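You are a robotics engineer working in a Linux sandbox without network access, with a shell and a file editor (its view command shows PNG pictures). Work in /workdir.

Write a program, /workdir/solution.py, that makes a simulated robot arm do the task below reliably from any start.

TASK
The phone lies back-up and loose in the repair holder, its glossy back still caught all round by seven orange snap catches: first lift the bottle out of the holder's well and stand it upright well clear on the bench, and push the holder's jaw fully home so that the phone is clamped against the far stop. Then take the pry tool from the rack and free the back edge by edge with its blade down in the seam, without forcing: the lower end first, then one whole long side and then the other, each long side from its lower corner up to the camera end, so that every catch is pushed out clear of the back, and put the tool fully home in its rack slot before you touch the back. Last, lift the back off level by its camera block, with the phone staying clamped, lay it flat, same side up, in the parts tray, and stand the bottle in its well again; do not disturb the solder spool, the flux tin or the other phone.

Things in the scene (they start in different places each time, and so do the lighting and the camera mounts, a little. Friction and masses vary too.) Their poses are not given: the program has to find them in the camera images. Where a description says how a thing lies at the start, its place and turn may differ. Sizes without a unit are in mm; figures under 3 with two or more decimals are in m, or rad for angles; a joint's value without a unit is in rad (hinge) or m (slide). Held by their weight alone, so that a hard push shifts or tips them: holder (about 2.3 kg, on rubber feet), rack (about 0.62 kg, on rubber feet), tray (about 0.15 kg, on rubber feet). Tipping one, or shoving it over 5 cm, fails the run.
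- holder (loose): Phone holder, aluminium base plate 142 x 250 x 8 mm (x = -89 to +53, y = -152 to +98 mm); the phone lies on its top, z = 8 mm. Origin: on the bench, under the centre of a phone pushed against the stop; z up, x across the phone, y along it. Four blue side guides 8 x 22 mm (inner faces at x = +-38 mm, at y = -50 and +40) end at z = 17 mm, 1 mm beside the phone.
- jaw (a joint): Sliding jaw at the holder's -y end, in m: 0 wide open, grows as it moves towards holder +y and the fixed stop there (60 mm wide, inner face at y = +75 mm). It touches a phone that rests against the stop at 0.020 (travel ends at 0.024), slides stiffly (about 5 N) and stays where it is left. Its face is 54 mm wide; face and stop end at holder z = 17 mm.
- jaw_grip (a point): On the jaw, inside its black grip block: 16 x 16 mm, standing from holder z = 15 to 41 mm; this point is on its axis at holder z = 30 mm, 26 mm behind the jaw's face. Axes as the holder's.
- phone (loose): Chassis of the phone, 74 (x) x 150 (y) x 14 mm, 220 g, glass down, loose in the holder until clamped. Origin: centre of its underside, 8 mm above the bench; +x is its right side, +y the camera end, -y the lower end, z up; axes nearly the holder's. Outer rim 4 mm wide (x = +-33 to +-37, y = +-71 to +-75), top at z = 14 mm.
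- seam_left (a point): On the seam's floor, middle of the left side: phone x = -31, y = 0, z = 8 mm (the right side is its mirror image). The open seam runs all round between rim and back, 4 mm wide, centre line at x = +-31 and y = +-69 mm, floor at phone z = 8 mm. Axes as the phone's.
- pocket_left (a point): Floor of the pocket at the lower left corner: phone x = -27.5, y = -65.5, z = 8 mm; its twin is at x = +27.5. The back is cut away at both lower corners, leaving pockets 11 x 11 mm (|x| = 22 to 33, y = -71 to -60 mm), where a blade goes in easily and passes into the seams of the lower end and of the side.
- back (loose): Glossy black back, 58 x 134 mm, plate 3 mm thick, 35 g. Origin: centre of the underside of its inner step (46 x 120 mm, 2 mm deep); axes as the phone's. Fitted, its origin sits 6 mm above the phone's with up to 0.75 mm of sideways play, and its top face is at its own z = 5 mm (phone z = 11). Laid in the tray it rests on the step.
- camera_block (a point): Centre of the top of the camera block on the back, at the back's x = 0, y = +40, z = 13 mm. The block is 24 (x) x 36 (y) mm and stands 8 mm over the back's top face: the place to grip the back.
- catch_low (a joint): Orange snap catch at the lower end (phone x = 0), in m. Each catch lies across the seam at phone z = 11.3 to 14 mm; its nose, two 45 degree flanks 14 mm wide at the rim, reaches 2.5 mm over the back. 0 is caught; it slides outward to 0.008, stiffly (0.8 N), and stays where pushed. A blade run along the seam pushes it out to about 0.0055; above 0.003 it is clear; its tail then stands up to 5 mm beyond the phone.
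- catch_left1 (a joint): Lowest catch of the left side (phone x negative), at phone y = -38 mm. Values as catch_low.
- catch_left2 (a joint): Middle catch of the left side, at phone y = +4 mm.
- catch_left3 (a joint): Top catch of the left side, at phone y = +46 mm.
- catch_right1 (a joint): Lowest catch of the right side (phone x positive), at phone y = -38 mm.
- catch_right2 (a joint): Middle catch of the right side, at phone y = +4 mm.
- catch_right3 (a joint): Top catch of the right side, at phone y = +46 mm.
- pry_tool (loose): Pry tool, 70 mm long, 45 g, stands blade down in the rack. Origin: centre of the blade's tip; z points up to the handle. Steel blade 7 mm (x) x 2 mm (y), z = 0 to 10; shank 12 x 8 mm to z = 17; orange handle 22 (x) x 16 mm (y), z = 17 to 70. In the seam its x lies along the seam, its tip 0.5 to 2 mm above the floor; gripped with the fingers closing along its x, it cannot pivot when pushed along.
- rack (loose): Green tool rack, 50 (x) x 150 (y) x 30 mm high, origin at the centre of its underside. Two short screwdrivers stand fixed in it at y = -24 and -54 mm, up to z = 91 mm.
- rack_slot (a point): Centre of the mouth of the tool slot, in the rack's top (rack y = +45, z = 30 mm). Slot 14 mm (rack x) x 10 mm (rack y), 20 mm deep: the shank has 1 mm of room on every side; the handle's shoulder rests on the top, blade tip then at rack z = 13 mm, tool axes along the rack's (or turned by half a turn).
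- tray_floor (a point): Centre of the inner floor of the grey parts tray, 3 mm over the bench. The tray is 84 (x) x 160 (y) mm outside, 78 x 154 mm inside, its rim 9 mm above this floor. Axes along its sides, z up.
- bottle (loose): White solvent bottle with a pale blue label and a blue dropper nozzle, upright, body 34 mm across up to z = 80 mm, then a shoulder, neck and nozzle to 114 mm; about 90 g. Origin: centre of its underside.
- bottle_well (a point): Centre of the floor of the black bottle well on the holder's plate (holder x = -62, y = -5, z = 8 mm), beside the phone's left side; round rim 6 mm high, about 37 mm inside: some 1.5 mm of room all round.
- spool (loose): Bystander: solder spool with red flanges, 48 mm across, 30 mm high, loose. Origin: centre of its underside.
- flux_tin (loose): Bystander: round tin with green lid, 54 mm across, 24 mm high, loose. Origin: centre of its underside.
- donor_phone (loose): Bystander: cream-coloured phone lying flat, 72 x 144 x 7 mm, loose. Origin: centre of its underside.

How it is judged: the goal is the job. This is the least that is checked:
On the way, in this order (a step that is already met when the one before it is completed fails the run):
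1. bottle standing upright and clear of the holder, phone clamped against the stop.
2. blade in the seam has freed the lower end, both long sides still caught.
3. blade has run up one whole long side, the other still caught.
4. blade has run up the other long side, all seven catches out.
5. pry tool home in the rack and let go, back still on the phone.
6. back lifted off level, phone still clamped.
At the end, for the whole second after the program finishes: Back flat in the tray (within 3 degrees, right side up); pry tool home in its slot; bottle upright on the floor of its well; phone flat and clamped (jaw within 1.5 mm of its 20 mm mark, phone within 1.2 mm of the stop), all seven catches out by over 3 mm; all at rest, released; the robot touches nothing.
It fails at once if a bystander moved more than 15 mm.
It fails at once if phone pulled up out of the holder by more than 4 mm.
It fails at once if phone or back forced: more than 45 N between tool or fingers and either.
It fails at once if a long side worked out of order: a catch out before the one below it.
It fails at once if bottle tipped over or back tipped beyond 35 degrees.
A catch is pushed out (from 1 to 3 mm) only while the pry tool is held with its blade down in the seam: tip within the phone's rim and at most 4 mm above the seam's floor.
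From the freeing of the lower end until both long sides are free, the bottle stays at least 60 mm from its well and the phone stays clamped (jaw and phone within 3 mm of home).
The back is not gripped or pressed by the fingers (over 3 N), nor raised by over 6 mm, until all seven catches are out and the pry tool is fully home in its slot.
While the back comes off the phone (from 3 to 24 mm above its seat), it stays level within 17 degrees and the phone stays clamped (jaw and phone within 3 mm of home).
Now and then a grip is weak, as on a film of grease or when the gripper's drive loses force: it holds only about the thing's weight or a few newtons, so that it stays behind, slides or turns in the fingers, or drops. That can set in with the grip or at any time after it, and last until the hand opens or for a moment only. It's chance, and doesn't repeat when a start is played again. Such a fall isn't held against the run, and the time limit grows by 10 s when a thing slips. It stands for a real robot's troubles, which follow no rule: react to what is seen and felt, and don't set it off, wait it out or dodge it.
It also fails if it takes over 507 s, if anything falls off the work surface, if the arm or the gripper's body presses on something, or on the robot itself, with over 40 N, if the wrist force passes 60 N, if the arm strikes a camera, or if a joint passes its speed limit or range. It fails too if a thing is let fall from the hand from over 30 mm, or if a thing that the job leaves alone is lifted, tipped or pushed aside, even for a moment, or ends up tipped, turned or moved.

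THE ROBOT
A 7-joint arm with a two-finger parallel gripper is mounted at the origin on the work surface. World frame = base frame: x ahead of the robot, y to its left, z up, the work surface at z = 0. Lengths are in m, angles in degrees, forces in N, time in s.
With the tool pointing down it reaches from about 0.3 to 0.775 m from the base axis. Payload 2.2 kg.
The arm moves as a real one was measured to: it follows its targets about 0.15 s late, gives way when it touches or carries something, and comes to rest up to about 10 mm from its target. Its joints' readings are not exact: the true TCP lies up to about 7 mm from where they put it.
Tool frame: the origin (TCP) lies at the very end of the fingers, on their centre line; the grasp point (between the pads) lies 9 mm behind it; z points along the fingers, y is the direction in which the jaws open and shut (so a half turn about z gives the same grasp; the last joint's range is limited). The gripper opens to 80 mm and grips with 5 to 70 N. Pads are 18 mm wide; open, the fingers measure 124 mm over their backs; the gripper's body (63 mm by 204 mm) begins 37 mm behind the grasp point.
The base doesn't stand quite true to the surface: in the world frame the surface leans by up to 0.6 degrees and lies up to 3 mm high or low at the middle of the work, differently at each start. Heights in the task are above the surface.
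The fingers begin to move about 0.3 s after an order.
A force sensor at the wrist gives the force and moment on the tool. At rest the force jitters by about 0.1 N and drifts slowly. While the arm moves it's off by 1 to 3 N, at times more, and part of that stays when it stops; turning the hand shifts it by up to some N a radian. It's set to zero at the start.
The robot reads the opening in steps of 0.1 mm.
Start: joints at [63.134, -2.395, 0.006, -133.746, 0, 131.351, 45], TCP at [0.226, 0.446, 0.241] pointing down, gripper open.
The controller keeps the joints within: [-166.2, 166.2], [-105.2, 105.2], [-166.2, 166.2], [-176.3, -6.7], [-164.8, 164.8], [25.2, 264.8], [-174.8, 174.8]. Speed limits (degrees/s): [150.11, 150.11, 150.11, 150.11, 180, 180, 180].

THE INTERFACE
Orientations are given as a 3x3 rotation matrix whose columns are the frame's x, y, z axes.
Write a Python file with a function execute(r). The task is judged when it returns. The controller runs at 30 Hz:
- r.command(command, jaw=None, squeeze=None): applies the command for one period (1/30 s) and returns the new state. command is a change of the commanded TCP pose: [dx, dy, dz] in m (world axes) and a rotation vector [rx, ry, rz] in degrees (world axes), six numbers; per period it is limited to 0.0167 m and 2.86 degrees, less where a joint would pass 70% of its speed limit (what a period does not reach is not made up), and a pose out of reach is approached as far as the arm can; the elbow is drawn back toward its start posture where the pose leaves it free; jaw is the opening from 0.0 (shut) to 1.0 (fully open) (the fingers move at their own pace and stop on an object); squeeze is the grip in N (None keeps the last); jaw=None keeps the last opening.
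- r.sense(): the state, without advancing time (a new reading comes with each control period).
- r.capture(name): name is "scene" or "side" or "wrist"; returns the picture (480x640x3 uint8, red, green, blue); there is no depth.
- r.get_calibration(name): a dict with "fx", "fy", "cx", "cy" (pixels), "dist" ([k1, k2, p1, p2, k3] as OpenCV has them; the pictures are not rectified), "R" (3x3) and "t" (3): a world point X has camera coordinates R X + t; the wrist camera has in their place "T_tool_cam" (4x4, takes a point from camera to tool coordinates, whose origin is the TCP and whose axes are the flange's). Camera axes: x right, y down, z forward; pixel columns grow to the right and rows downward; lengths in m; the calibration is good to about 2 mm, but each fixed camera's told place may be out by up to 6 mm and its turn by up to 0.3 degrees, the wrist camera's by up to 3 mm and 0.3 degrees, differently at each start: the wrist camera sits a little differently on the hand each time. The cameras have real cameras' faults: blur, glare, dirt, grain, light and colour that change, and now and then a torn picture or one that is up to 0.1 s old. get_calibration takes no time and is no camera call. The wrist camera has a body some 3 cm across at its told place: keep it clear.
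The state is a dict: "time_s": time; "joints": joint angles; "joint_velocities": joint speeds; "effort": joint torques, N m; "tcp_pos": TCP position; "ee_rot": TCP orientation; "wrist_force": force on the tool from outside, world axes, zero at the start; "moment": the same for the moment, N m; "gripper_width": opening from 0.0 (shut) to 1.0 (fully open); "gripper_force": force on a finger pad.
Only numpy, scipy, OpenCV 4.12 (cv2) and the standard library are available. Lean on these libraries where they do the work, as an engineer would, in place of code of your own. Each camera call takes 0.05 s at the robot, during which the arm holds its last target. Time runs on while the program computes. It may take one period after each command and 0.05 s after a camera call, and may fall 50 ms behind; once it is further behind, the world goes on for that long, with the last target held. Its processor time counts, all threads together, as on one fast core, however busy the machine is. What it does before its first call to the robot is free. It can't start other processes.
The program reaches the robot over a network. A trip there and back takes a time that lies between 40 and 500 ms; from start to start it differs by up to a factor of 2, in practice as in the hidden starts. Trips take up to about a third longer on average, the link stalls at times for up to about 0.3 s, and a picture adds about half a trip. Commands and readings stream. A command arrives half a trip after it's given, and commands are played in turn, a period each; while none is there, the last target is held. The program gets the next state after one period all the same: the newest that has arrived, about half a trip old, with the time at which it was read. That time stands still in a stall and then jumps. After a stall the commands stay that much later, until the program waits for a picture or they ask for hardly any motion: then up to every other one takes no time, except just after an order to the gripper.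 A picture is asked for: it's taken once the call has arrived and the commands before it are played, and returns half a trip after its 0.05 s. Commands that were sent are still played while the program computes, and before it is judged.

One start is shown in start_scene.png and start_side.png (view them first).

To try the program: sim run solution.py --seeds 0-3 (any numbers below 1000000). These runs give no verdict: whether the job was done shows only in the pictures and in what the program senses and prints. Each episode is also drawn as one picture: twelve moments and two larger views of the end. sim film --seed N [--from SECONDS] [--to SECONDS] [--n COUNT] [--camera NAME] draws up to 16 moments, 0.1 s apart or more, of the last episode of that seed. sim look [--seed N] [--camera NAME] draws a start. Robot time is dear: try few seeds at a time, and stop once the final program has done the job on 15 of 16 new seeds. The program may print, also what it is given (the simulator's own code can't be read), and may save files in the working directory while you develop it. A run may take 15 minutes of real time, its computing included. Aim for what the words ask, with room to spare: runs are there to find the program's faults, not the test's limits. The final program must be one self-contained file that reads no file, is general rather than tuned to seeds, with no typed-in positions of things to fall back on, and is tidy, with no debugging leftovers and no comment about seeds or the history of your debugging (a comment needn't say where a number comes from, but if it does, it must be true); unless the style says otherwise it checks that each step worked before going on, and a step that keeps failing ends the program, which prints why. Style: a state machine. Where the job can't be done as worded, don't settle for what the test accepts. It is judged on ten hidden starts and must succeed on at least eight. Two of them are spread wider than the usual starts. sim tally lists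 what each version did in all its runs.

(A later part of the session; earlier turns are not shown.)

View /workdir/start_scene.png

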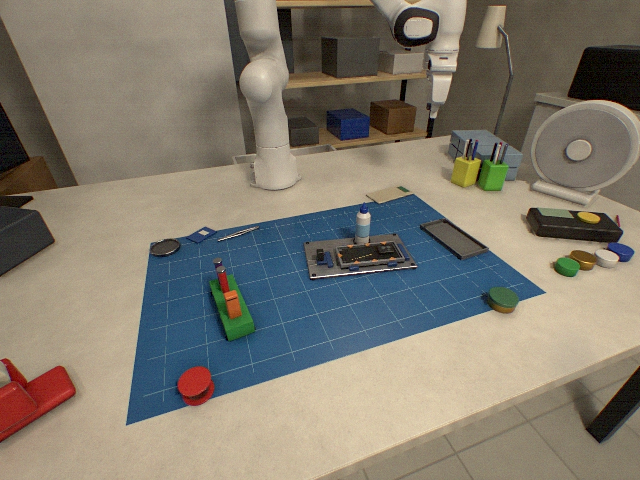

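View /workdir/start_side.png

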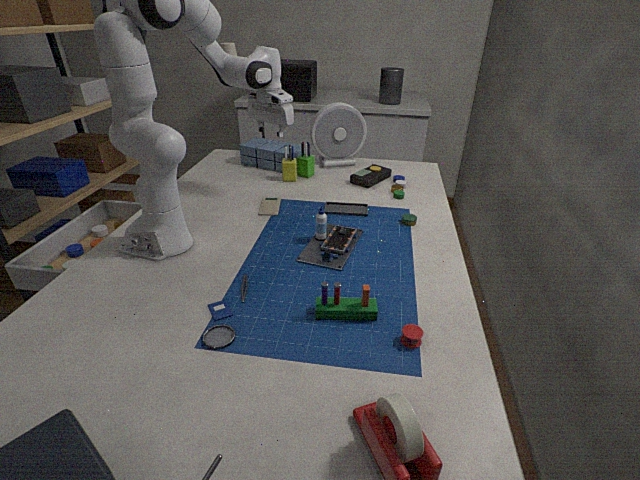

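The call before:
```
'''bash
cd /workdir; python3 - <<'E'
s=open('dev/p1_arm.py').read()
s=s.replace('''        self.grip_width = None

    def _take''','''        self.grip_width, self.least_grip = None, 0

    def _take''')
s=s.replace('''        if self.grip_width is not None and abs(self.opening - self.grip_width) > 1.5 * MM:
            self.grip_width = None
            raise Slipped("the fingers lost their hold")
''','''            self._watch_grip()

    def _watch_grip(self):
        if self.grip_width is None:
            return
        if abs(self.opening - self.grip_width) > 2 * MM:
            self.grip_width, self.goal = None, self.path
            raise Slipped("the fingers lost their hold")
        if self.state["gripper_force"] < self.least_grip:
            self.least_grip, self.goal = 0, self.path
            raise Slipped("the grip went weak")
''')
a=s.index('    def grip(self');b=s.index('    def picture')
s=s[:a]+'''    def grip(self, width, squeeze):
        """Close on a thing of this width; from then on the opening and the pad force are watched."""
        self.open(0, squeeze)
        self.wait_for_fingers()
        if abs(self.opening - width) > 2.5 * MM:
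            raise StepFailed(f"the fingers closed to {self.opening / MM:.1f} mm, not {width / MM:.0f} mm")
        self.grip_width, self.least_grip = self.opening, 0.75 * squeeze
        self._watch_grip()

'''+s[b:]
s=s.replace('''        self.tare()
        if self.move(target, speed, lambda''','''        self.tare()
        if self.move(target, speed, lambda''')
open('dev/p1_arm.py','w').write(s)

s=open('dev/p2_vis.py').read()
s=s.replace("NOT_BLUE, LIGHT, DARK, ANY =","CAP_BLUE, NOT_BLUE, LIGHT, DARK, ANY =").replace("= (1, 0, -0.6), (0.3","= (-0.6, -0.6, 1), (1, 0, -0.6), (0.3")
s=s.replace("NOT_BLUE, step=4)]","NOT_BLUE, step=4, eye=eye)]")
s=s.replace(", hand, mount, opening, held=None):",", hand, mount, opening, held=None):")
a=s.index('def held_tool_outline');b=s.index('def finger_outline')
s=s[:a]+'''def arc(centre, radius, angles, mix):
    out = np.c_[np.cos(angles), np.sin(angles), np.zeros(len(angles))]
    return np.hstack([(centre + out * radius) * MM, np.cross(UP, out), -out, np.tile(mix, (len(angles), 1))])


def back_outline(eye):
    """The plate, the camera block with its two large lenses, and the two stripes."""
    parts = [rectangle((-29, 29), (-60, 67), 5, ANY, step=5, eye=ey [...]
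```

```text
seed 1: ran (182.78 s, 1.62 s of it while the program computed)
  peaks (forces smoothed over 0.04 s; joint_speed as a share of its limit): {'wrist_N': 9.83, 'joint_speed': 0.36}
  printed:
    TAG 8261
       0.0 s  survey
          fit fingers 1 [-0.41 -1.64 -0.25] [0. 0.] 0.0 0.96
          fit holder 1 [606.77  86.56   0.  ] [0. 0.] 12.86 0.94
          fit rack 1 [395.11 352.29   0.  ] [0. 0.] -85.59 0.97
          fit tray 1 [ 431.99 -202.95    0.  ] [0. 0.] 97.93 0.68
          10.6 spot [0.41 0.1  0.  ] [-189.91   61.25    0.  ] 0.103 True
      10.6 s  find_bottle_in_well
          fit holder 3 [607.59  86.83  -2.4 ] [-0.25  1.06] 13.0 0.91
          fit phone 3 [607.18  83.     5.63] [-0.25  1.06] 12.99 0.77
          fit jaw 3 [628.4   -4.33  -2.38] [-0.25  1.06] 13.0 0.61
          15.7 phone [-1.41 -3.64  8.  ] jaw -93.501
          fit bottle 3 [545.21  67.31   6.85] [-0.25  1.06] 13.0 0.82
      15.7 s  lift_bottle
          27.3 cap 392 1
      27.3 s  park_bottle
      35.6 s  release_bottle
      37.7 s  find_bottle
          fit bottle 6 [410.16 103.93   1.19] [-0.25  1.06] 13.0 0.69
      41.3 s  clamp_phone
          fit holder 7 [607.31  86.71  -2.34] [-0.22  0.99] 13.01 0.95
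          fit phone 7 [607.06  82.92   5.68] [-0.22  0.99] 12.95 0.77
          fit jaw 7 [628.36  -4.44  -2.35] [-0.22  0.99] 13.01 0.61
          44.4 phone [-1.24 -3.64  8.  ] jaw -93.549
          56.2 jaw force 9.438 [   0.32 -124.     28.72]
          fit holder 8 [607.49  86.72  -2.32] [-0.21  1.08] 13.04 0.97
          fit phone 8 [606.34  86.69   5.7 ] [-0.21  1.08] 12.99 0.77
          fit jaw 8 [623.95  13.89  -2.36] [-0.21  1.08] 13.04 0.58
          60.9 phone [-1.28  0.23  8.  ] jaw -74.667
      60.9 s  take_tool
          fit rack 9 [396.71 352.88   1.74] [0. 0.] -85.56 0.98
          fit pry tool 9 [442.54 356.63  14.74] [0. 0.] -85.51 1.0
          64.9 tool in rack [-0.19 45.99 13.  ]
          77.2 tool change -0.0 0.0 [np.float64(19.1), np.float64(-24.4)]
      77.9 s  free_edge
          82.9 tool change 0.2 1.2 [np.float64(19.1), np.float64(-24.4)]
          fit holder 12 [608.18  86.18  -2.33] [-0.21  1.08] 12.86 0.77
          fit phone 12 [607.08  86.15   5.69] [-0.21  1.08] 12.92 0.87
          82.9 phone [-1.23  0.22  8.  ]
          89.4 touch [-0.03  0.04  2.03] [-0.52 -0.05  4.35]
          94.6 wall 2.058 [-27.54 -68.89  10.9 ]
          99.7 end False [ 27.35 -68.77  11.09] [-0.37  0.4   0.04]
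          101.3 PROBE blade height 0.289
          103.4 tool change 0.3 1.0 [np.float64(19.1), np.float64(-24.4)]
     103.4 s  check_edge
          108.3 tool change 0.1 0.6 [np.float64(19.1), np.float64(-24.4)]
          fit holder 14 [609.22  86.65  -2.35] [-0.21  1.08] 12.91 0.59
          fit phone 14 [608.14  86.52   5.67] [-0.21  1.08] 12.96 0.72
          108.3 phone [-1.23  0.12  8.  ]
          108.3 catches [np.float64(6.25), np.float64(0.25), np.float64(0.25), np.float64(0.25), np.float64(0.0), np.float64(-0.25), np.float64(0.0)]
     108.3 s  free_edge
          110.5 tool change 0.1 0.6 [np.float64(19.1), np.float64(-24.4)]
          fit holder 15 [609.14  86.69  -2.35] [-0.21  1.08] 12.95 0.6
          fit phone 15 [608.08  86.55   5.67] [-0.21  1.08] 12.97 0.72
          110.5 phone [-1.22  0.11  8.  ]
          117.1 touch [-0.13 -0.1   2.53] [-0.85 -0.06  4.55]
     117.1 s  free_edge failed: the blade stopped at the wrong height
     117.1 s  secure_tool
          118.5 tool change -0.0 0.0 [np.float64(19.1), np.float64(-24.4)]
          120.9 tool change -0.1 0.2 [np.float64(19.1), np.float64(-24.4)]
     120.9 s  free_edge
          124.7 tool change -0.0 0.8 [np.float64(19.1), np.float64(-24.4)]
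          fit holder 18 [609.17  86.89  -2.35] [-0.21  1.08] 12.95 0.6
          fit phone 18 [608.11  86.71   5.67] [-0.21  1.08] 12.95 0.71
          124.7 phone [-1.22  0.07  8.  ]
          132.1 touch [-0.49 -0.29  2.54] [-0.71 -0.14  4.21]
     132.1 s  free_edge failed: the blade stopped at the wrong height
     132.1 s  secure_tool
          133.6 tool change -0.0 0.0 [np.float64(19.1), np.float64(-24.4)]
          136.1 tool change -0.0 0.0 [np.float64(19.1), np.float64(-24.4)]
     136.1 s  free_edge
          140.9 tool change 0.1 0.6 [np.float64(19.1), np.float64(-24.4)]
          fit holder 22 [609.18  86.85  -2.35] [-0.21  1.08] 13.0 0.61
          fit phone 22 [608.12  86.65   5.67] [-0.21  1.08] 12.96 0.71
          140.9 phone [-1.23  0.06  8.  ]
          148.4 touch [-0.48 -0.32  2.48] [-0.88 -0.37  4.7 ]
     148.4 s  free_edge failed: the blade stopped at the wrong height
     148.4 s  secure_tool
          149.9 tool change -0.0 0.0 [np.float64(19.1), np.float64(-24.4)]
          152.3 tool change -0.0 0.0 [np.float64(19.1), np.float64(-24.4)]
     152.3 s  free_edge
          157.1 tool change -0.0 0.8 [np.float64(19.1), np.float64(-24.4)]
          fit holder 26 [609.14  86.86  -2.35] [-0.21  1.08] 13.07 0.61
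          fit phone 26 [608.07  86.69   5.67] [-0.21  1.08] 13.0 0.73
          157.1 phone [-1.23  0.08  8.  ]
          164.8 touch [-0.55 -0.06  2.5 ] [-0.99 -0.18  4.72]
     164.8 s  free_edge failed: the blade stopped at the wrong height
     164.8 s  secure_tool
          166.2 tool change -0.1 0.2 [np.float64(19.1), np.float64(-24.4)]
          168.6 tool change -0.0 0.0 [np.float64(19.1), np.float64(-24.4)]
     168.6 s  free_edge
          173.4 tool change -0.0 0.8 [np.float64(19.1), np.float64(-24.4)]
          fit holder 30 [609.17  86.9   -2.35] [-0.21  1.08] 13.09 0.61
          fit phone 30 [608.11  86.68   5.67] [-0.21  1.08] 12.99 0.72
          173.4 phone [-1.24  0.03  8.  ]
          181.1 touch [-0.68 -0.33  2.55] [-0.59 -0.    4.14]
     181.1 s  free_edge failed: the blade stopped at the wrong height
    Giving up: free_edge keeps failing (the blade stopped at the wrong height).
seed 4: ran (266.95 s, 2.68 s of it while the program computed)
  peaks (forces smoothed over 0.04 s; joint_speed as a share of its limit): {'wrist_N': 9.7, 'joint_speed': 0.34}
  printed:
    TAG 248c
       0.0 s  survey
          fit fingers 1 [1.17 0.51 2.63] [0. 0.] 0.0 0.9
          fit holder 1 [527.25  77.71   0.  ] [0. 0.] -11.92 0.84
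          fit rack 1 [ 481.67 -305.92    0.  ] [0. 0.] -86.18 0.95
          fit tray 1 [648.44 256.66   0.  ] [0. 0.] 89.83 0.81
          10.7 spot [0.38 0.1  0.  ] [-152.6    -9.43    0.  ] 0.041 True
      10.7 s  find_bottle_in_well
          fit holder 3 [527.79  78.64   1.68] [0.09 0.56] -11.86 0.89
          fit phone 3 [526.95  74.75   9.68] [0.09 0.56] -12.0 0.81
          fit jaw 3 [510.26  -6.97   1.71] [0.09 0.56] -11.86 0.67
          15.3 phone [-0.1  -3.98  8.  ] jaw -87.388
          fit bottle 3 [464.48  87.16  10.32] [0.09 0.56] -11.86 0.78
      15.3 s  lift_bottle
          29.1 cap 379 0
      29.1 s  park_bottle
      35.6 s  release_bottle
      37.7 s  find_bottle
          fit bottle 6 [377.07  99.66   3.19] [0.09 0.56] -11.86 0.8
      40.9 s  clamp_phone
          fit holder 8 [528.16  78.54   1.74] [0.1  0.85] -11.85 0.94
          fit phone 8 [526.89  74.68   9.75] [0.1  0.85] -11.95 0.81
          fit jaw 8 [510.47  -6.91   1.85] [0.1  0.85] -11.85 0.7
          45.1 phone [-0.57 -4.06  8.  ] jaw -87.268
          56.3 jaw force 9.647 [  -0.66 -123.85   29.27]
          fit holder 10 [527.65  78.61   1.71] [0.11 0.65] -11.83 0.96
          fit phone 10 [527.61  78.7    9.71] [0.11 0.65] -11.86 0.83
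          fit jaw 10 [512.99   5.11   1.74] [0.11 0.65] -11.83 0.73
          62.3 phone [-0.14  0.07  8.  ] jaw -74.949
      62.3 s  take_tool
          fit rack 11 [ 482.2  -305.13    4.14] [0. 0.] -86.22 0.97
          fit pry tool 11 [ 527.68 -302.02   17.14] [0. 0.] -86.28 1.0
          66.4 tool in rack [-0.1  45.59 13.  ]
          77.3 tool change -0.0 0.0 [np.float64(19.0), np.float64(-25.1)]
      78.0 s  free_edge
          83.1 tool change 0.2 0.4 [np.float64(19.0), np.float64(-25.1)]
          fit holder 14 [527.82  78.1    1.71] [0.11 0.65] -11.81 0.88
          fit phone 14 [527.71  78.18   9.71] [0.11 0.65] -11.75 0.81
          83.1 phone [-0.21  0.05  8.  ]
          89.8 touch [0.36 0.33 1.24] [-0.81 -0.11  4.45]
          93.5 wall 2.091 [-27.64 -69.51  10.42]
          98.5 end False [ 27.59 -69.48  10.28] [-0.12  0.14  0.2 ]
          100.1 PROBE blade height 0.595
          102.2 tool change -0.1 0.2 [np.float64(19.0), np.float64(-25.1)]
     102.2 s  check_edge
          106.5 tool change 0.2 0.4 [np.float64(19.0), np.float64(-25.1)]
          fit holder 16 [528.94  78.08   1.7 ] [0.11 0.65] -11.85 0.71
          fit phone 16 [528.93  78.15   9.7 ] [0.11 0.65] -11.83 0.8
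          106.5 phone [-0.12  0.06  8.  ]
          106.5 catches [np.float64(6.25), np.float64(0.0), np.float64(0.25), np.float64(0.25), np.float64(0.0), np.float64(0.0), np.float64(0.0)]
     106.5 s  free_edge
          108.5 tool change 0.2 0.4 [np.float64(19.0), np.float64(-25.1)]
          fit holder 17 [528.82  78.02   1.7 ] [0.11 0.65] -11.78 0.73
          fit phone 17 [528.97  78.11   9.7 ] [0.11 0.65] -11.83 0.77
          108.5 phone [0.03 0.11 8.  ]
          115.4 touch [-0.4  -0.17  1.17] [-0.69 -0.15  3.91]
          123.9 touch [-0.06 -0.21  1.67] [-0.9  -0.37  4.17]
          123.9 slope -0.004 -0.001
          127.9 wall 0.889 [ 32.99 -65.33  10.63]
          138.3 end False [33.31 64.38 10.39] [-0.16 -0.28  0.02]
          140.0 PROBE blade height 0.887
          142.0 tool change -0.0 0.0 [np.float64(19.0), np.float64(-25.1)]
     142.0 s  check_edge
          145.3 tool change 0.2 0.4 [np.float64(19.0), np.float64(-25.1)]
          fit holder 19 [528.77  78.17   1.7 ] [0.11 0.65] -11.81 0.75
          fit phone 19 [529.06  78.08   9.7 ] [0.11 0.65] -11.85 0.8
          145.3 phone [ 0.21 -0.04  8.  ]
          145.3 catches [np.float64(6.25), np.float64(0.0), np.float64(0.25), np.float64(0.25), np.float64(5.75), np.float64(5.0), np.float64(5.25)]
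     145.3 s  free_edge
          147.1 tool change 0.1 0.6 [np.float64(19.0), np.float64(-25.1)]
          fit holder 20 [528.66  78.2    1.7 ] [0.11 0.65] -11.8 0.75
          fit phone 20 [529.07  78.04   9.7 ] [0.11 0.65] -11.85 0.78
          147.1 phone [ 0.33 -0.08  8.  ]
          154.1 touch [ 0.29 -0.14  1.29] [-0.88  0.29  3.87]
          157.9 wall 1.64 [-31.9  -65.8   10.93]
          168.3 end False [-32.89  64.39   9.94] [ 0.11 -0.    0.01]
          170.0 PROBE blade height 0.921
          172.0 tool change 0.1 0.6 [np.float64(19.0), np.float64(-25.1)]
     172.0 s  check_edge
          175.3 tool change 0.1 0.6 [np.float64(19.0), np.float64(-25.1)]
          fit holder 22 [526.76  78.63   1.72] [0.11 0.65] -11.65 0.65
          fit phone 22 [527.06  78.47   9.72] [0.11 0.65] -11.84 0.79
          175.3 phone [ 0.24 -0.1   8.  ]
          175.3 catches [np.float64(6.25), np.float64(5.5), np.float64(6.0), np.float64(5.25), np.float64(5.75), np.float64(5.25), np.float64(5.25)]
     175.3 s  return_tool
          179.5 tool change 0.1 -0.2 [np.float64(19.0), np.float64(-25.1)]
          fit rack 23 [ 482.19 -305.      4.14] [0. 0.] -86.22 1.0
          186.0 insert True [-1.34  0.29  6.38]
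          191.6 insert True [ 1.07  0.01 -0.17]
          192.9 tool change -0.4 0.0 [np.float64(19.0), np.float64(-25.1)]
     195.2 s  check_rack
          fit rack 25 [ 482.17 -305.01    4.06] [0. 0.] -86.2 0.97
          fit pry tool 25 [ 527.95 -301.48   17.06] [0. 0.] -86.3 0.98
          198.7 tool in rack [-0.49 45.91 13.  ]
     198.7 s  find_back_on_phone
          fit holder 27 [527.92  78.79   1.67] [0.03 0.72] -11.83 0.88
          fit phone 27 [526.67  78.94   9.68] [0.03 0.72] -11.8 0.96
          fit jaw 27 [512.83   5.16   1.82] [0.03 0.72] -11.83 0.67
          203.5 phone [-1.36 -0.13  8.  ] jaw -75.163
     203.5 s  lift_back
          210.7 depth 8.269
     214.7 s  lay_back
     222.6 s  release_back
     224.7 s  find_back
          fit back 28 [649.51 257.63   6.37] [-0.33 -0.01] 90.15 0.94
          fit tray 28 [648.65 256.87   0.  ] [0. 0.] 90.33 0.75
          228.5 back in tray [29.97 67.96  6.54]
     228.5 s  fetch_bottle
          fit holder 29 [527.82  78.48   1.62] [0.01 0.69] -11.81 0.88
          fit phone 29 [526.68  78.6    9.64] [0.01 0.69] -11.84 0.96
          fit jaw 29 [512.93   4.75   1.79] [0.01 0.69] -11.81 0.64
          233.9 phone [-1.23 -0.14  8.  ] jaw -75.217
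     233.9 s  find_bottle
          fit bottle 30 [377.11  99.46   3.44] [0.01 0.69] -11.81 0.87
     236.6 s  lift_bottle
          249.2 cap 383 1
     249.2 s  seat_bottle
          252.8 cap 383 0
          259.9 insert True [ 0.91 -0.11  0.68]
     259.9 s  release_bottle
     262.0 s  find_bottle
          fit bottle 34 [468.17  86.06  16.34] [0.01 0.69] -11.81 0.88
    Done.
seed 8: ran (280.1 s, 2.84 s of it while the program computed)
  peaks (forces smoothed over 0.04 s; joint_speed as a share of its limit): {'wrist_N': 9.44, 'joint_speed': 0.43}
  printed:
    TAG 027f
       0.0 s  survey
          fit fingers 1 [ 0.13 -0.81 -0.55] [0. 0.] 0.0 0.8
          fit holder 1 [534.61  92.08   0.  ] [0. 0.] 8.32 0.94
          fit rack 1 [385.81 233.58   0.  ] [0. 0.] -82.99 0.93
          fit tray 1 [ 549.19 -362.43    0.  ] [0. 0.] 81.58 0.73
          11.2 spot [0.37 0.07 0.  ] [-164.38   -0.3     0.  ] 0.054 True
      11.2 s  find_bottle_in_well
          fit holder 3 [534.98  92.83  -1.44] [-0.12  0.35] 8.17 0.89
          fit phone 3 [535.62  89.     6.57] [-0.12  0.35] 8.12 0.81
          fit jaw 3 [548.48   0.63  -1.33] [-0.12  0.35] 8.17 0.61
          16.3 phone [ 0.04 -3.89  8.  ] jaw -93.183
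          fit bottle 3 [472.31  79.39   6.97] [-0.12  0.35] 8.17 0.76
      16.3 s  lift_bottle
          30.7 cap 398 0
      30.7 s  park_bottle
      37.9 s  release_bottle
      40.1 s  find_bottle
          fit bottle 6 [373.48  67.28  -0.41] [-0.12  0.35] 8.17 0.8
      43.8 s  clamp_phone
          fit holder 7 [534.93  92.71  -1.39] [-0.13  0.38] 8.18 0.93
          fit phone 7 [535.67  88.93   6.61] [-0.13  0.38] 8.1 0.81
          fit jaw 7 [548.3    0.58  -1.28] [-0.13  0.38] 8.18 0.58
          46.8 phone [ 0.14 -3.85  8.  ] jaw -93.1
          58.3 jaw force 9.776 [  -0.23 -122.86   29.17]
          fit holder 8 [535.11  92.72  -1.45] [-0.16  0.51] 8.18 0.96
          fit phone 8 [535.01  92.86   6.55] [-0.16  0.51] 8.17 0.81
          fit jaw 8 [545.98  18.41  -1.34] [-0.16  0.51] 8.18 0.7
          64.1 phone [-0.16  0.14  8.  ] jaw -75.1
      64.1 s  take_tool
          fit rack 9 [384.52 233.4    0.99] [0. 0.] -82.87 0.99
          fit pry tool 9 [429.92 239.26  13.99] [0. 0.] -83.07 1.0
          67.4 tool in rack [-0.18 45.78 13.  ]
          80.5 tool change 0.2 0.4 [np.float64(18.8), np.float64(-24.8)]
      81.2 s  free_edge
          85.7 tool change 0.2 1.2 [np.float64(18.8), np.float64(-24.8)]
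          fit holder 12 [535.97  93.06  -1.46] [-0.16  0.51] 8.17 0.82
          fit phone 12 [535.87  93.18   6.54] [-0.16  0.51] 8.16 0.84
          85.7 phone [-0.15  0.12  8.  ]
          93.4 touch [0.6  0.21 1.59] [-0.95 -0.15  5.27]
          97.1 wall 2.098 [-27.37 -69.42  10.63]
          102.2 end False [ 27.43 -69.13  10.7 ] [-0.49  0.73 -0.08]
          103.8 PROBE blade height 0.617
          106.0 tool change 0.2 1.2 [np.float64(18.8), np.float64(-24.8)]
     106.0 s  check_edge
          111.9 tool change 0.1 0.6 [np.float64(18.8), np.float64(-24.8)]
          fit holder 15 [535.89  92.69  -1.46] [-0.16  0.51] 8.23 0.69
          fit phone 15 [535.88  92.93   6.54] [-0.16  0.51] 8.19 0.73
          111.9 phone [-0.05  0.22  8.  ]
          111.9 catches [np.float64(6.5), np.float64(0.25), np.float64(0.25), np.float64(0.25), np.float64(0.0), np.float64(0.0), np.float64(0.0)]
     111.9 s  free_edge
          113.9 tool change -0.0 0.8 [np.float64(18.8), np.float64(-24.8)]
          fit holder 16 [535.76  92.64  -1.46] [-0.16  0.51] 8.24 0.74
          fit phone 16 [535.86  92.95   6.54] [-0.16  0.51] 8.21 0.77
          113.9 phone [0.07 0.28 8.  ]
          121.2 touch [-0.2 -0.3  2. ] [-0.8  -0.18  4.47]
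          129.9 touch [-0.11 -0.42  1.97] [-0.88 -0.16  4.4 ]
          129.9 slope -0.001 -0.002
          134.7 wall 0.851 [ 33.36 -65.24  10.73]
          145.2 end False [33.19 63.77 11.22] [-0.38  0.06 -0.17]
          146.9 PROBE blade height 0.909
          149.1 tool change -0.0 0.4 [np.float64(18.8), np.float64(-24.8)]
     149.1 s  check_edge
          152.6 tool change 0.1 0.6 [np.float64(18.8), np.float64(-24.8)]
          fit holder 18 [535.68  92.71  -1.46] [-0.16  0.51] 8.19 0.74
          fit phone 18 [535.9   93.     6.54] [-0.16  0.51] 8.15 0.75
          152.6 phone [0.18 0.24 8.  ]
          152.6 catches [np.float64(6.5), np.float64(0.0), np.float64(0.25), np.float64(0.25), np.float64(6.0), np.float64(5.75), np.float64(5.75)]
     152.6 s  free_edge
          154.3 tool change 0.1 0.6 [np.float64(18.8), np.float64(-24.8)]
          fit holder 19 [535.6   92.73  -1.46] [-0.16  0.51] 8.16 0.74
          fit phone 19 [535.95  93.     6.54] [-0.16  0.51] 8.14 0.77
          154.3 phone [0.31 0.21 8.  ]
          161.7 touch [ 0.32 -0.25  1.61] [-1.05  0.02  4.79]
          165.6 wall 1.511 [-32.09 -65.91  11.19]
          176.0 end False [-33.17  64.04  10.73] [ 0.14 -0.28  0.21]
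          177.7 PROBE blade height 0.894
          179.8 tool change 0.1 1.2 [np.float64(18.8), np.float64(-24.8)]
     179.8 s  check_edge
          183.3 tool change -0.0 0.8 [np.float64(18.8), np.float64(-24.8)]
          fit holder 21 [533.62  92.37  -1.44] [-0.16  0.51] 8.17 0.61
          fit phone 21 [533.93  92.61   6.56] [-0.16  0.51] 8.13 0.78
          183.3 phone [0.27 0.18 8.  ]
          183.3 catches [np.float64(6.5), np.float64(5.5), np.float64(5.75), np.float64(5.0), np.float64(6.0), np.float64(5.75), np.float64(5.75)]
     183.3 s  return_tool
          190.2 tool change -0.0 0.0 [np.float64(18.8), np.float64(-24.8)]
          fit rack 24 [384.5  233.58   0.99] [0. 0.] -82.87 1.0
          197.1 insert True [-0.08 -0.05 -0.09]
          198.6 tool change -0.1 0.2 [np.float64(18.8), np.float64(-24.8)]
     200.9 s  check_rack
          fit rack 26 [384.72 233.24   0.99] [0. 0.] -82.86 0.98
          fit pry tool 26 [429.08 238.78  13.99] [0. 0.] -83.02 0.98
          204.6 tool in rack [ 0.02 44.71 13.  ]
     204.6 s  find_back_on_phone
          fit holder 27 [535.21  92.74  -1.53] [-0.24  0.64] 8.22 0.88
          fit phone 27 [533.66  92.49   6.49] [-0.24  0.64] 8.15 0.95
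          fit jaw 27 [546.1   18.28  -1.34] [-0.24  0.64] 8.22 0.58
          208.2 phone [-1.67 -0.05  8.  ] jaw -75.252
     208.2 s  lift_back
          216.4 depth 8.521
     220.4 s  lay_back
     229.8 s  release_back
     231.8 s  find_back
          fit back 28 [ 552.21 -361.88    4.68] [-0.09 -0.99] 81.77 0.92
          fit tray 28 [ 550.92 -361.1     0.  ] [0. 0.] 81.66 0.6
          235.7 back in tray [29.71 68.44  5.87]
     235.7 s  fetch_bottle
          fit holder 30 [535.27  92.97  -1.48] [-0.29  0.6 ] 8.26 0.88
          fit phone 30 [533.77  92.65   6.54] [-0.29  0.6 ] 8.16 0.95
          fit jaw 30 [546.41  18.57  -1.23] [-0.29  0.6 ] 8.26 0.67
          242.6 phone [-1.62 -0.13  8.  ] jaw -75.23
     242.6 s  find_bottle
          fit bottle 31 [373.41  67.33   0.33] [-0.29  0.6 ] 8.26 0.88
     246.0 s  lift_bottle
          261.2 cap 397 0
     261.2 s  seat_bottle
          265.3 cap 397 0
          272.5 insert True [ 1.09 -0.01  2.03]
     272.5 s  release_bottle
     274.7 s  find_bottle
          fit bottle 35 [475.9   79.43  13.21] [-0.29  0.6 ] 8.26 0.86
    Done.
seed 14: ran (303.72 s, 3.0 s of it while the program computed)
  peaks (forces smoothed over 0.04 s; joint_speed as a share of its limit): {'wrist_N': 9.85, 'joint_speed': 0.41}
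  printed:
    TAG 7c01
       0.0 s  survey
          fit fingers 1 [-0.69  1.15 -0.42] [0. 0.] 0.0 0.72
          fit holder 1 [669.61  96.23   0.  ] [0. 0.] 10.42 0.94
          fit rack 1 [ 587.4  -185.07    0.  ] [0. 0.] -90.62 0.95
          fit tray 1 [424.84 207.85   0.  ] [0. 0.] 92.78 0.81
          11.0 spot [0.52 0.01 0.  ] [-166.31  -55.07    0.  ] 0.074 True
      11.0 s  find_bottle_in_well
          fit holder 3 [669.14  95.98  -0.78] [ 0.02 -0.2 ] 10.28 0.9
          fit phone 3 [669.53  93.06   7.22] [ 0.02 -0.2 ] 10.35 0.82
          fit jaw 3 [685.9    4.6   -0.76] [ 0.02 -0.2 ] 10.28 0.85
          16.4 phone [-0.11 -2.95  8.  ] jaw -92.903
          fit bottle 3 [606.54  80.32   7.  ] [ 0.02 -0.2 ] 10.28 0.72
      16.4 s  lift_bottle
          31.0 cap 407 0
      31.0 s  park_bottle
      38.9 s  release_bottle
      41.0 s  find_bottle
          fit bottle 6 [517.52  12.19  -1.34] [ 0.02 -0.2 ] 10.28 0.66
      44.1 s  clamp_phone
          fit holder 7 [669.13  96.21  -0.72] [ 0.01 -0.2 ] 10.28 0.96
          fit phone 7 [669.53  93.21   7.28] [ 0.01 -0.2 ] 10.34 0.84
          fit jaw 7 [685.92   4.91  -0.69] [ 0.01 -0.2 ] 10.28 0.85
          47.5 phone [-0.11 -3.02  8.  ] jaw -92.835
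          59.1 jaw force 9.713 [   0.61 -124.01   28.24]
          fit holder 9 [669.18  96.25  -0.68] [ 0.02 -0.21] 10.28 0.97
          fit phone 9 [669.11  96.51   7.32] [ 0.02 -0.21] 10.24 0.84
          fit jaw 9 [682.69  22.71  -0.66] [ 0.02 -0.21] 10.28 0.7
          64.9 phone [0.   0.26 8.  ] jaw -74.777
      64.9 s  take_tool
          fit rack 10 [ 587.9  -184.85    1.89] [0. 0.] -90.59 0.96
          fit pry tool 10 [ 632.96 -185.33   14.89] [0. 0.] -90.29 1.0
          69.2 tool in rack [ 0.02 45.07 13.  ]
          82.2 tool change 0.2 0.4 [np.float64(19.0), np.float64(-26.2)]
      82.9 s  free_edge
          88.5 tool change 0.2 0.0 [np.float64(19.0), np.float64(-26.2)]
          fit holder 13 [669.33  95.76  -0.68] [ 0.02 -0.21] 10.19 0.81
          fit phone 13 [669.26  96.01   7.32] [ 0.02 -0.21] 10.38 0.83
          88.5 phone [0.01 0.25 8.  ]
          95.3 touch [-0.38  0.09  1.48] [-0.69  0.25  4.61]
          98.5 wall 1.638 [-27.34 -69.66  10.92]
          103.6 end False [ 27.34 -69.63  10.57] [-0.56  0.65 -0.45]
          105.3 PROBE blade height 0.776
          107.5 tool change 0.1 0.0 [np.float64(19.0), np.float64(-26.2)]
     107.5 s  check_edge
          113.4 tool change 0.2 0.6 [np.float64(19.0), np.float64(-26.2)]
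          fit holder 16 [669.89  95.86  -0.68] [ 0.02 -0.21] 10.05 0.7
          fit phone 16 [669.97  96.41   7.32] [ 0.02 -0.21] 10.39 0.74
          113.4 phone [0.2  0.53 8.  ]
          113.4 catches [np.float64(7.25), np.float64(0.5), np.float64(0.5), np.float64(0.5), np.float64(0.5), np.float64(0.25), np.float64(0.5)]
     113.4 s  free_edge
          115.5 tool change 0.3 0.8 [np.float64(19.0), np.float64(-26.2)]
          fit holder 17 [669.69  95.86  -0.68] [ 0.02 -0.21] 10.04 0.71
          fit phone 17 [669.93  96.5    7.32] [ 0.02 -0.21] 10.39 0.74
          115.5 phone [0.37 0.58 8.  ]
          122.2 touch [-0.21 -0.27  0.99] [-0.67 -0.31  4.3 ]
          130.2 touch [-0.14  0.09  1.68] [-0.61 -0.15  4.16]
          130.2 slope -0.005 -0.0
          137.1 wall 0.955 [ 32.7  -65.68  12.25]
          147.6 end False [32.38 63.22 10.4 ] [-0.09 -0.02  0.15]
          149.3 PROBE blade height 1.137
          151.4 tool change 0.2 0.4 [np.float64(19.0), np.float64(-26.2)]
     151.4 s  check_edge
          156.3 tool change 0.2 0.6 [np.float64(19.0), np.float64(-26.2)]
          fit holder 20 [669.71  95.97  -0.68] [ 0.02 -0.21] 10.05 0.72
          fit phone 20 [670.02  96.65   7.32] [ 0.02 -0.21] 10.38 0.76
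          156.3 phone [0.45 0.61 8.  ]
          156.3 catches [np.float64(7.25), np.float64(0.75), np.float64(0.75), np.float64(0.5), np.float64(6.0), np.float64(5.5), np.float64(5.5)]
     156.3 s  free_edge
          158.1 tool change 0.4 0.8 [np.float64(19.0), np.float64(-26.2)]
          fit holder 21 [669.62  95.85  -0.68] [ 0.02 -0.21] 10.05 0.73
          fit phone 21 [670.    96.54   7.32] [ 0.02 -0.21] 10.36 0.76
          158.1 phone [0.52 0.6  8.  ]
          167.2 touch [-0.89  0.25  1.54] [-1.06  0.2   4.45]
          172.4 wall 1.511 [-31.84 -66.89  10.27]
          182.9 end False [-32.65  62.04  10.55] [ 0.7  -0.26  0.15]
          184.5 PROBE blade height 1.435
          186.7 tool change 0.3 0.8 [np.float64(19.0), np.float64(-26.2)]
     186.7 s  check_edge
          190.2 tool change 0.3 0.4 [np.float64(19.0), np.float64(-26.2)]
          fit holder 23 [668.61  95.77  -0.68] [ 0.02 -0.21] 10.17 0.76
          fit phone 23 [668.9   96.45   7.32] [ 0.02 -0.21] 10.36 0.82
          190.2 phone [0.44 0.61 8.  ]
          190.2 catches [np.float64(7.25), np.float64(6.25), np.float64(6.5), np.float64(5.75), np.float64(6.25), np.float64(5.5), np.float64(5.75)]
     190.2 s  return_tool
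          195.6 tool change 0.2 0.4 [np.float64(19.0), np.float64(-26.2)]
          fit rack 25 [ 587.89 -184.98    1.89] [0. 0.] -90.59 1.0
          203.8 insert True [-0.83 -0.09 -0.18]
          205.4 tool change -0.0 0.0 [np.float64(19.0), np.float64(-26.2)]
     207.7 s  check_rack
          fit rack 27 [ 588.29 -184.81    2.29] [0. 0.] -90.6 0.97
          fit pry tool 27 [ 632.31 -185.24   15.29] [0. 0.] -90.49 1.0
          211.4 tool in rack [-0.02 44.02 13.  ]
     211.4 s  find_back_on_phone
          fit holder 28 [669.11  96.36  -0.84] [-0.02 -0.16] 10.25 0.88
          fit phone 28 [668.75  96.45   7.16] [-0.02 -0.16] 10.26 0.98
          fit jaw 28 [682.59  22.77  -0.78] [-0.02 -0.16] 10.25 0.76
          215.2 phone [-0.32  0.15  8.  ] jaw -74.809
     215.2 s  lift_back
          225.3 depth 8.515
     229.4 s  lay_back
     236.7 s  release_back
     238.9 s  find_back
          fit back 29 [426.18 209.15   4.12] [0.1  0.78] 92.38 0.94
          fit tray 29 [424.36 207.41   0.  ] [0. 0.] 92.88 0.99
          242.8 back in tray [31.24 69.15  5.09]
     242.8 s  fetch_bottle
          fit holder 30 [669.13  96.35  -0.6 ] [ 0.   -0.18] 10.32 0.89
          fit phone 30 [668.86  96.41   7.4 ] [ 0.   -0.18] 10.26 0.99
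          fit jaw 30 [682.67  22.7   -0.56] [ 0.   -0.18] 10.32 0.76
          247.7 phone [-0.24  0.11  8.  ] jaw -74.886
     247.7 s  find_bottle
          fit bottle 31 [517.69  12.11  -1.08] [ 0.   -0.18] 10.32 0.68
     251.0 s  lift_bottle
          264.2 cap 409 -1
     264.2 s  seat_bottle
     264.2 s  seat_bottle failed: the grip went weak
     264.2 s  release_bottle
     269.3 s  find_bottle
          fit bottle 34 [517.05  12.15  -1.08] [ 0.   -0.18] 10.32 0.68
     272.4 s  lift_bottle
          283.8 cap 410 0
     283.8 s  seat_bottle
          288.2 cap 410 0
          296.3 insert True [0.15 0.04 0.71]
     296.3 s  release_bottle
     298.5 s  find_bottle
          fit bottle 38 [610.76  81.22  13.22] [ 0.   -0.18] 10.32 0.97
    Done.
seed 1 drawn, picture: /workdir/pics/film_14_1.png
seed 4 drawn, picture: /workdir/pics/film_14_4.png
seed 8 drawn, picture: /workdir/pics/film_14_8.png
seed 14 drawn, picture: /workdir/pics/film_14_14.png
4 run

real	6m2.108s
user	0m0.025s
sys	0m0.009s
```

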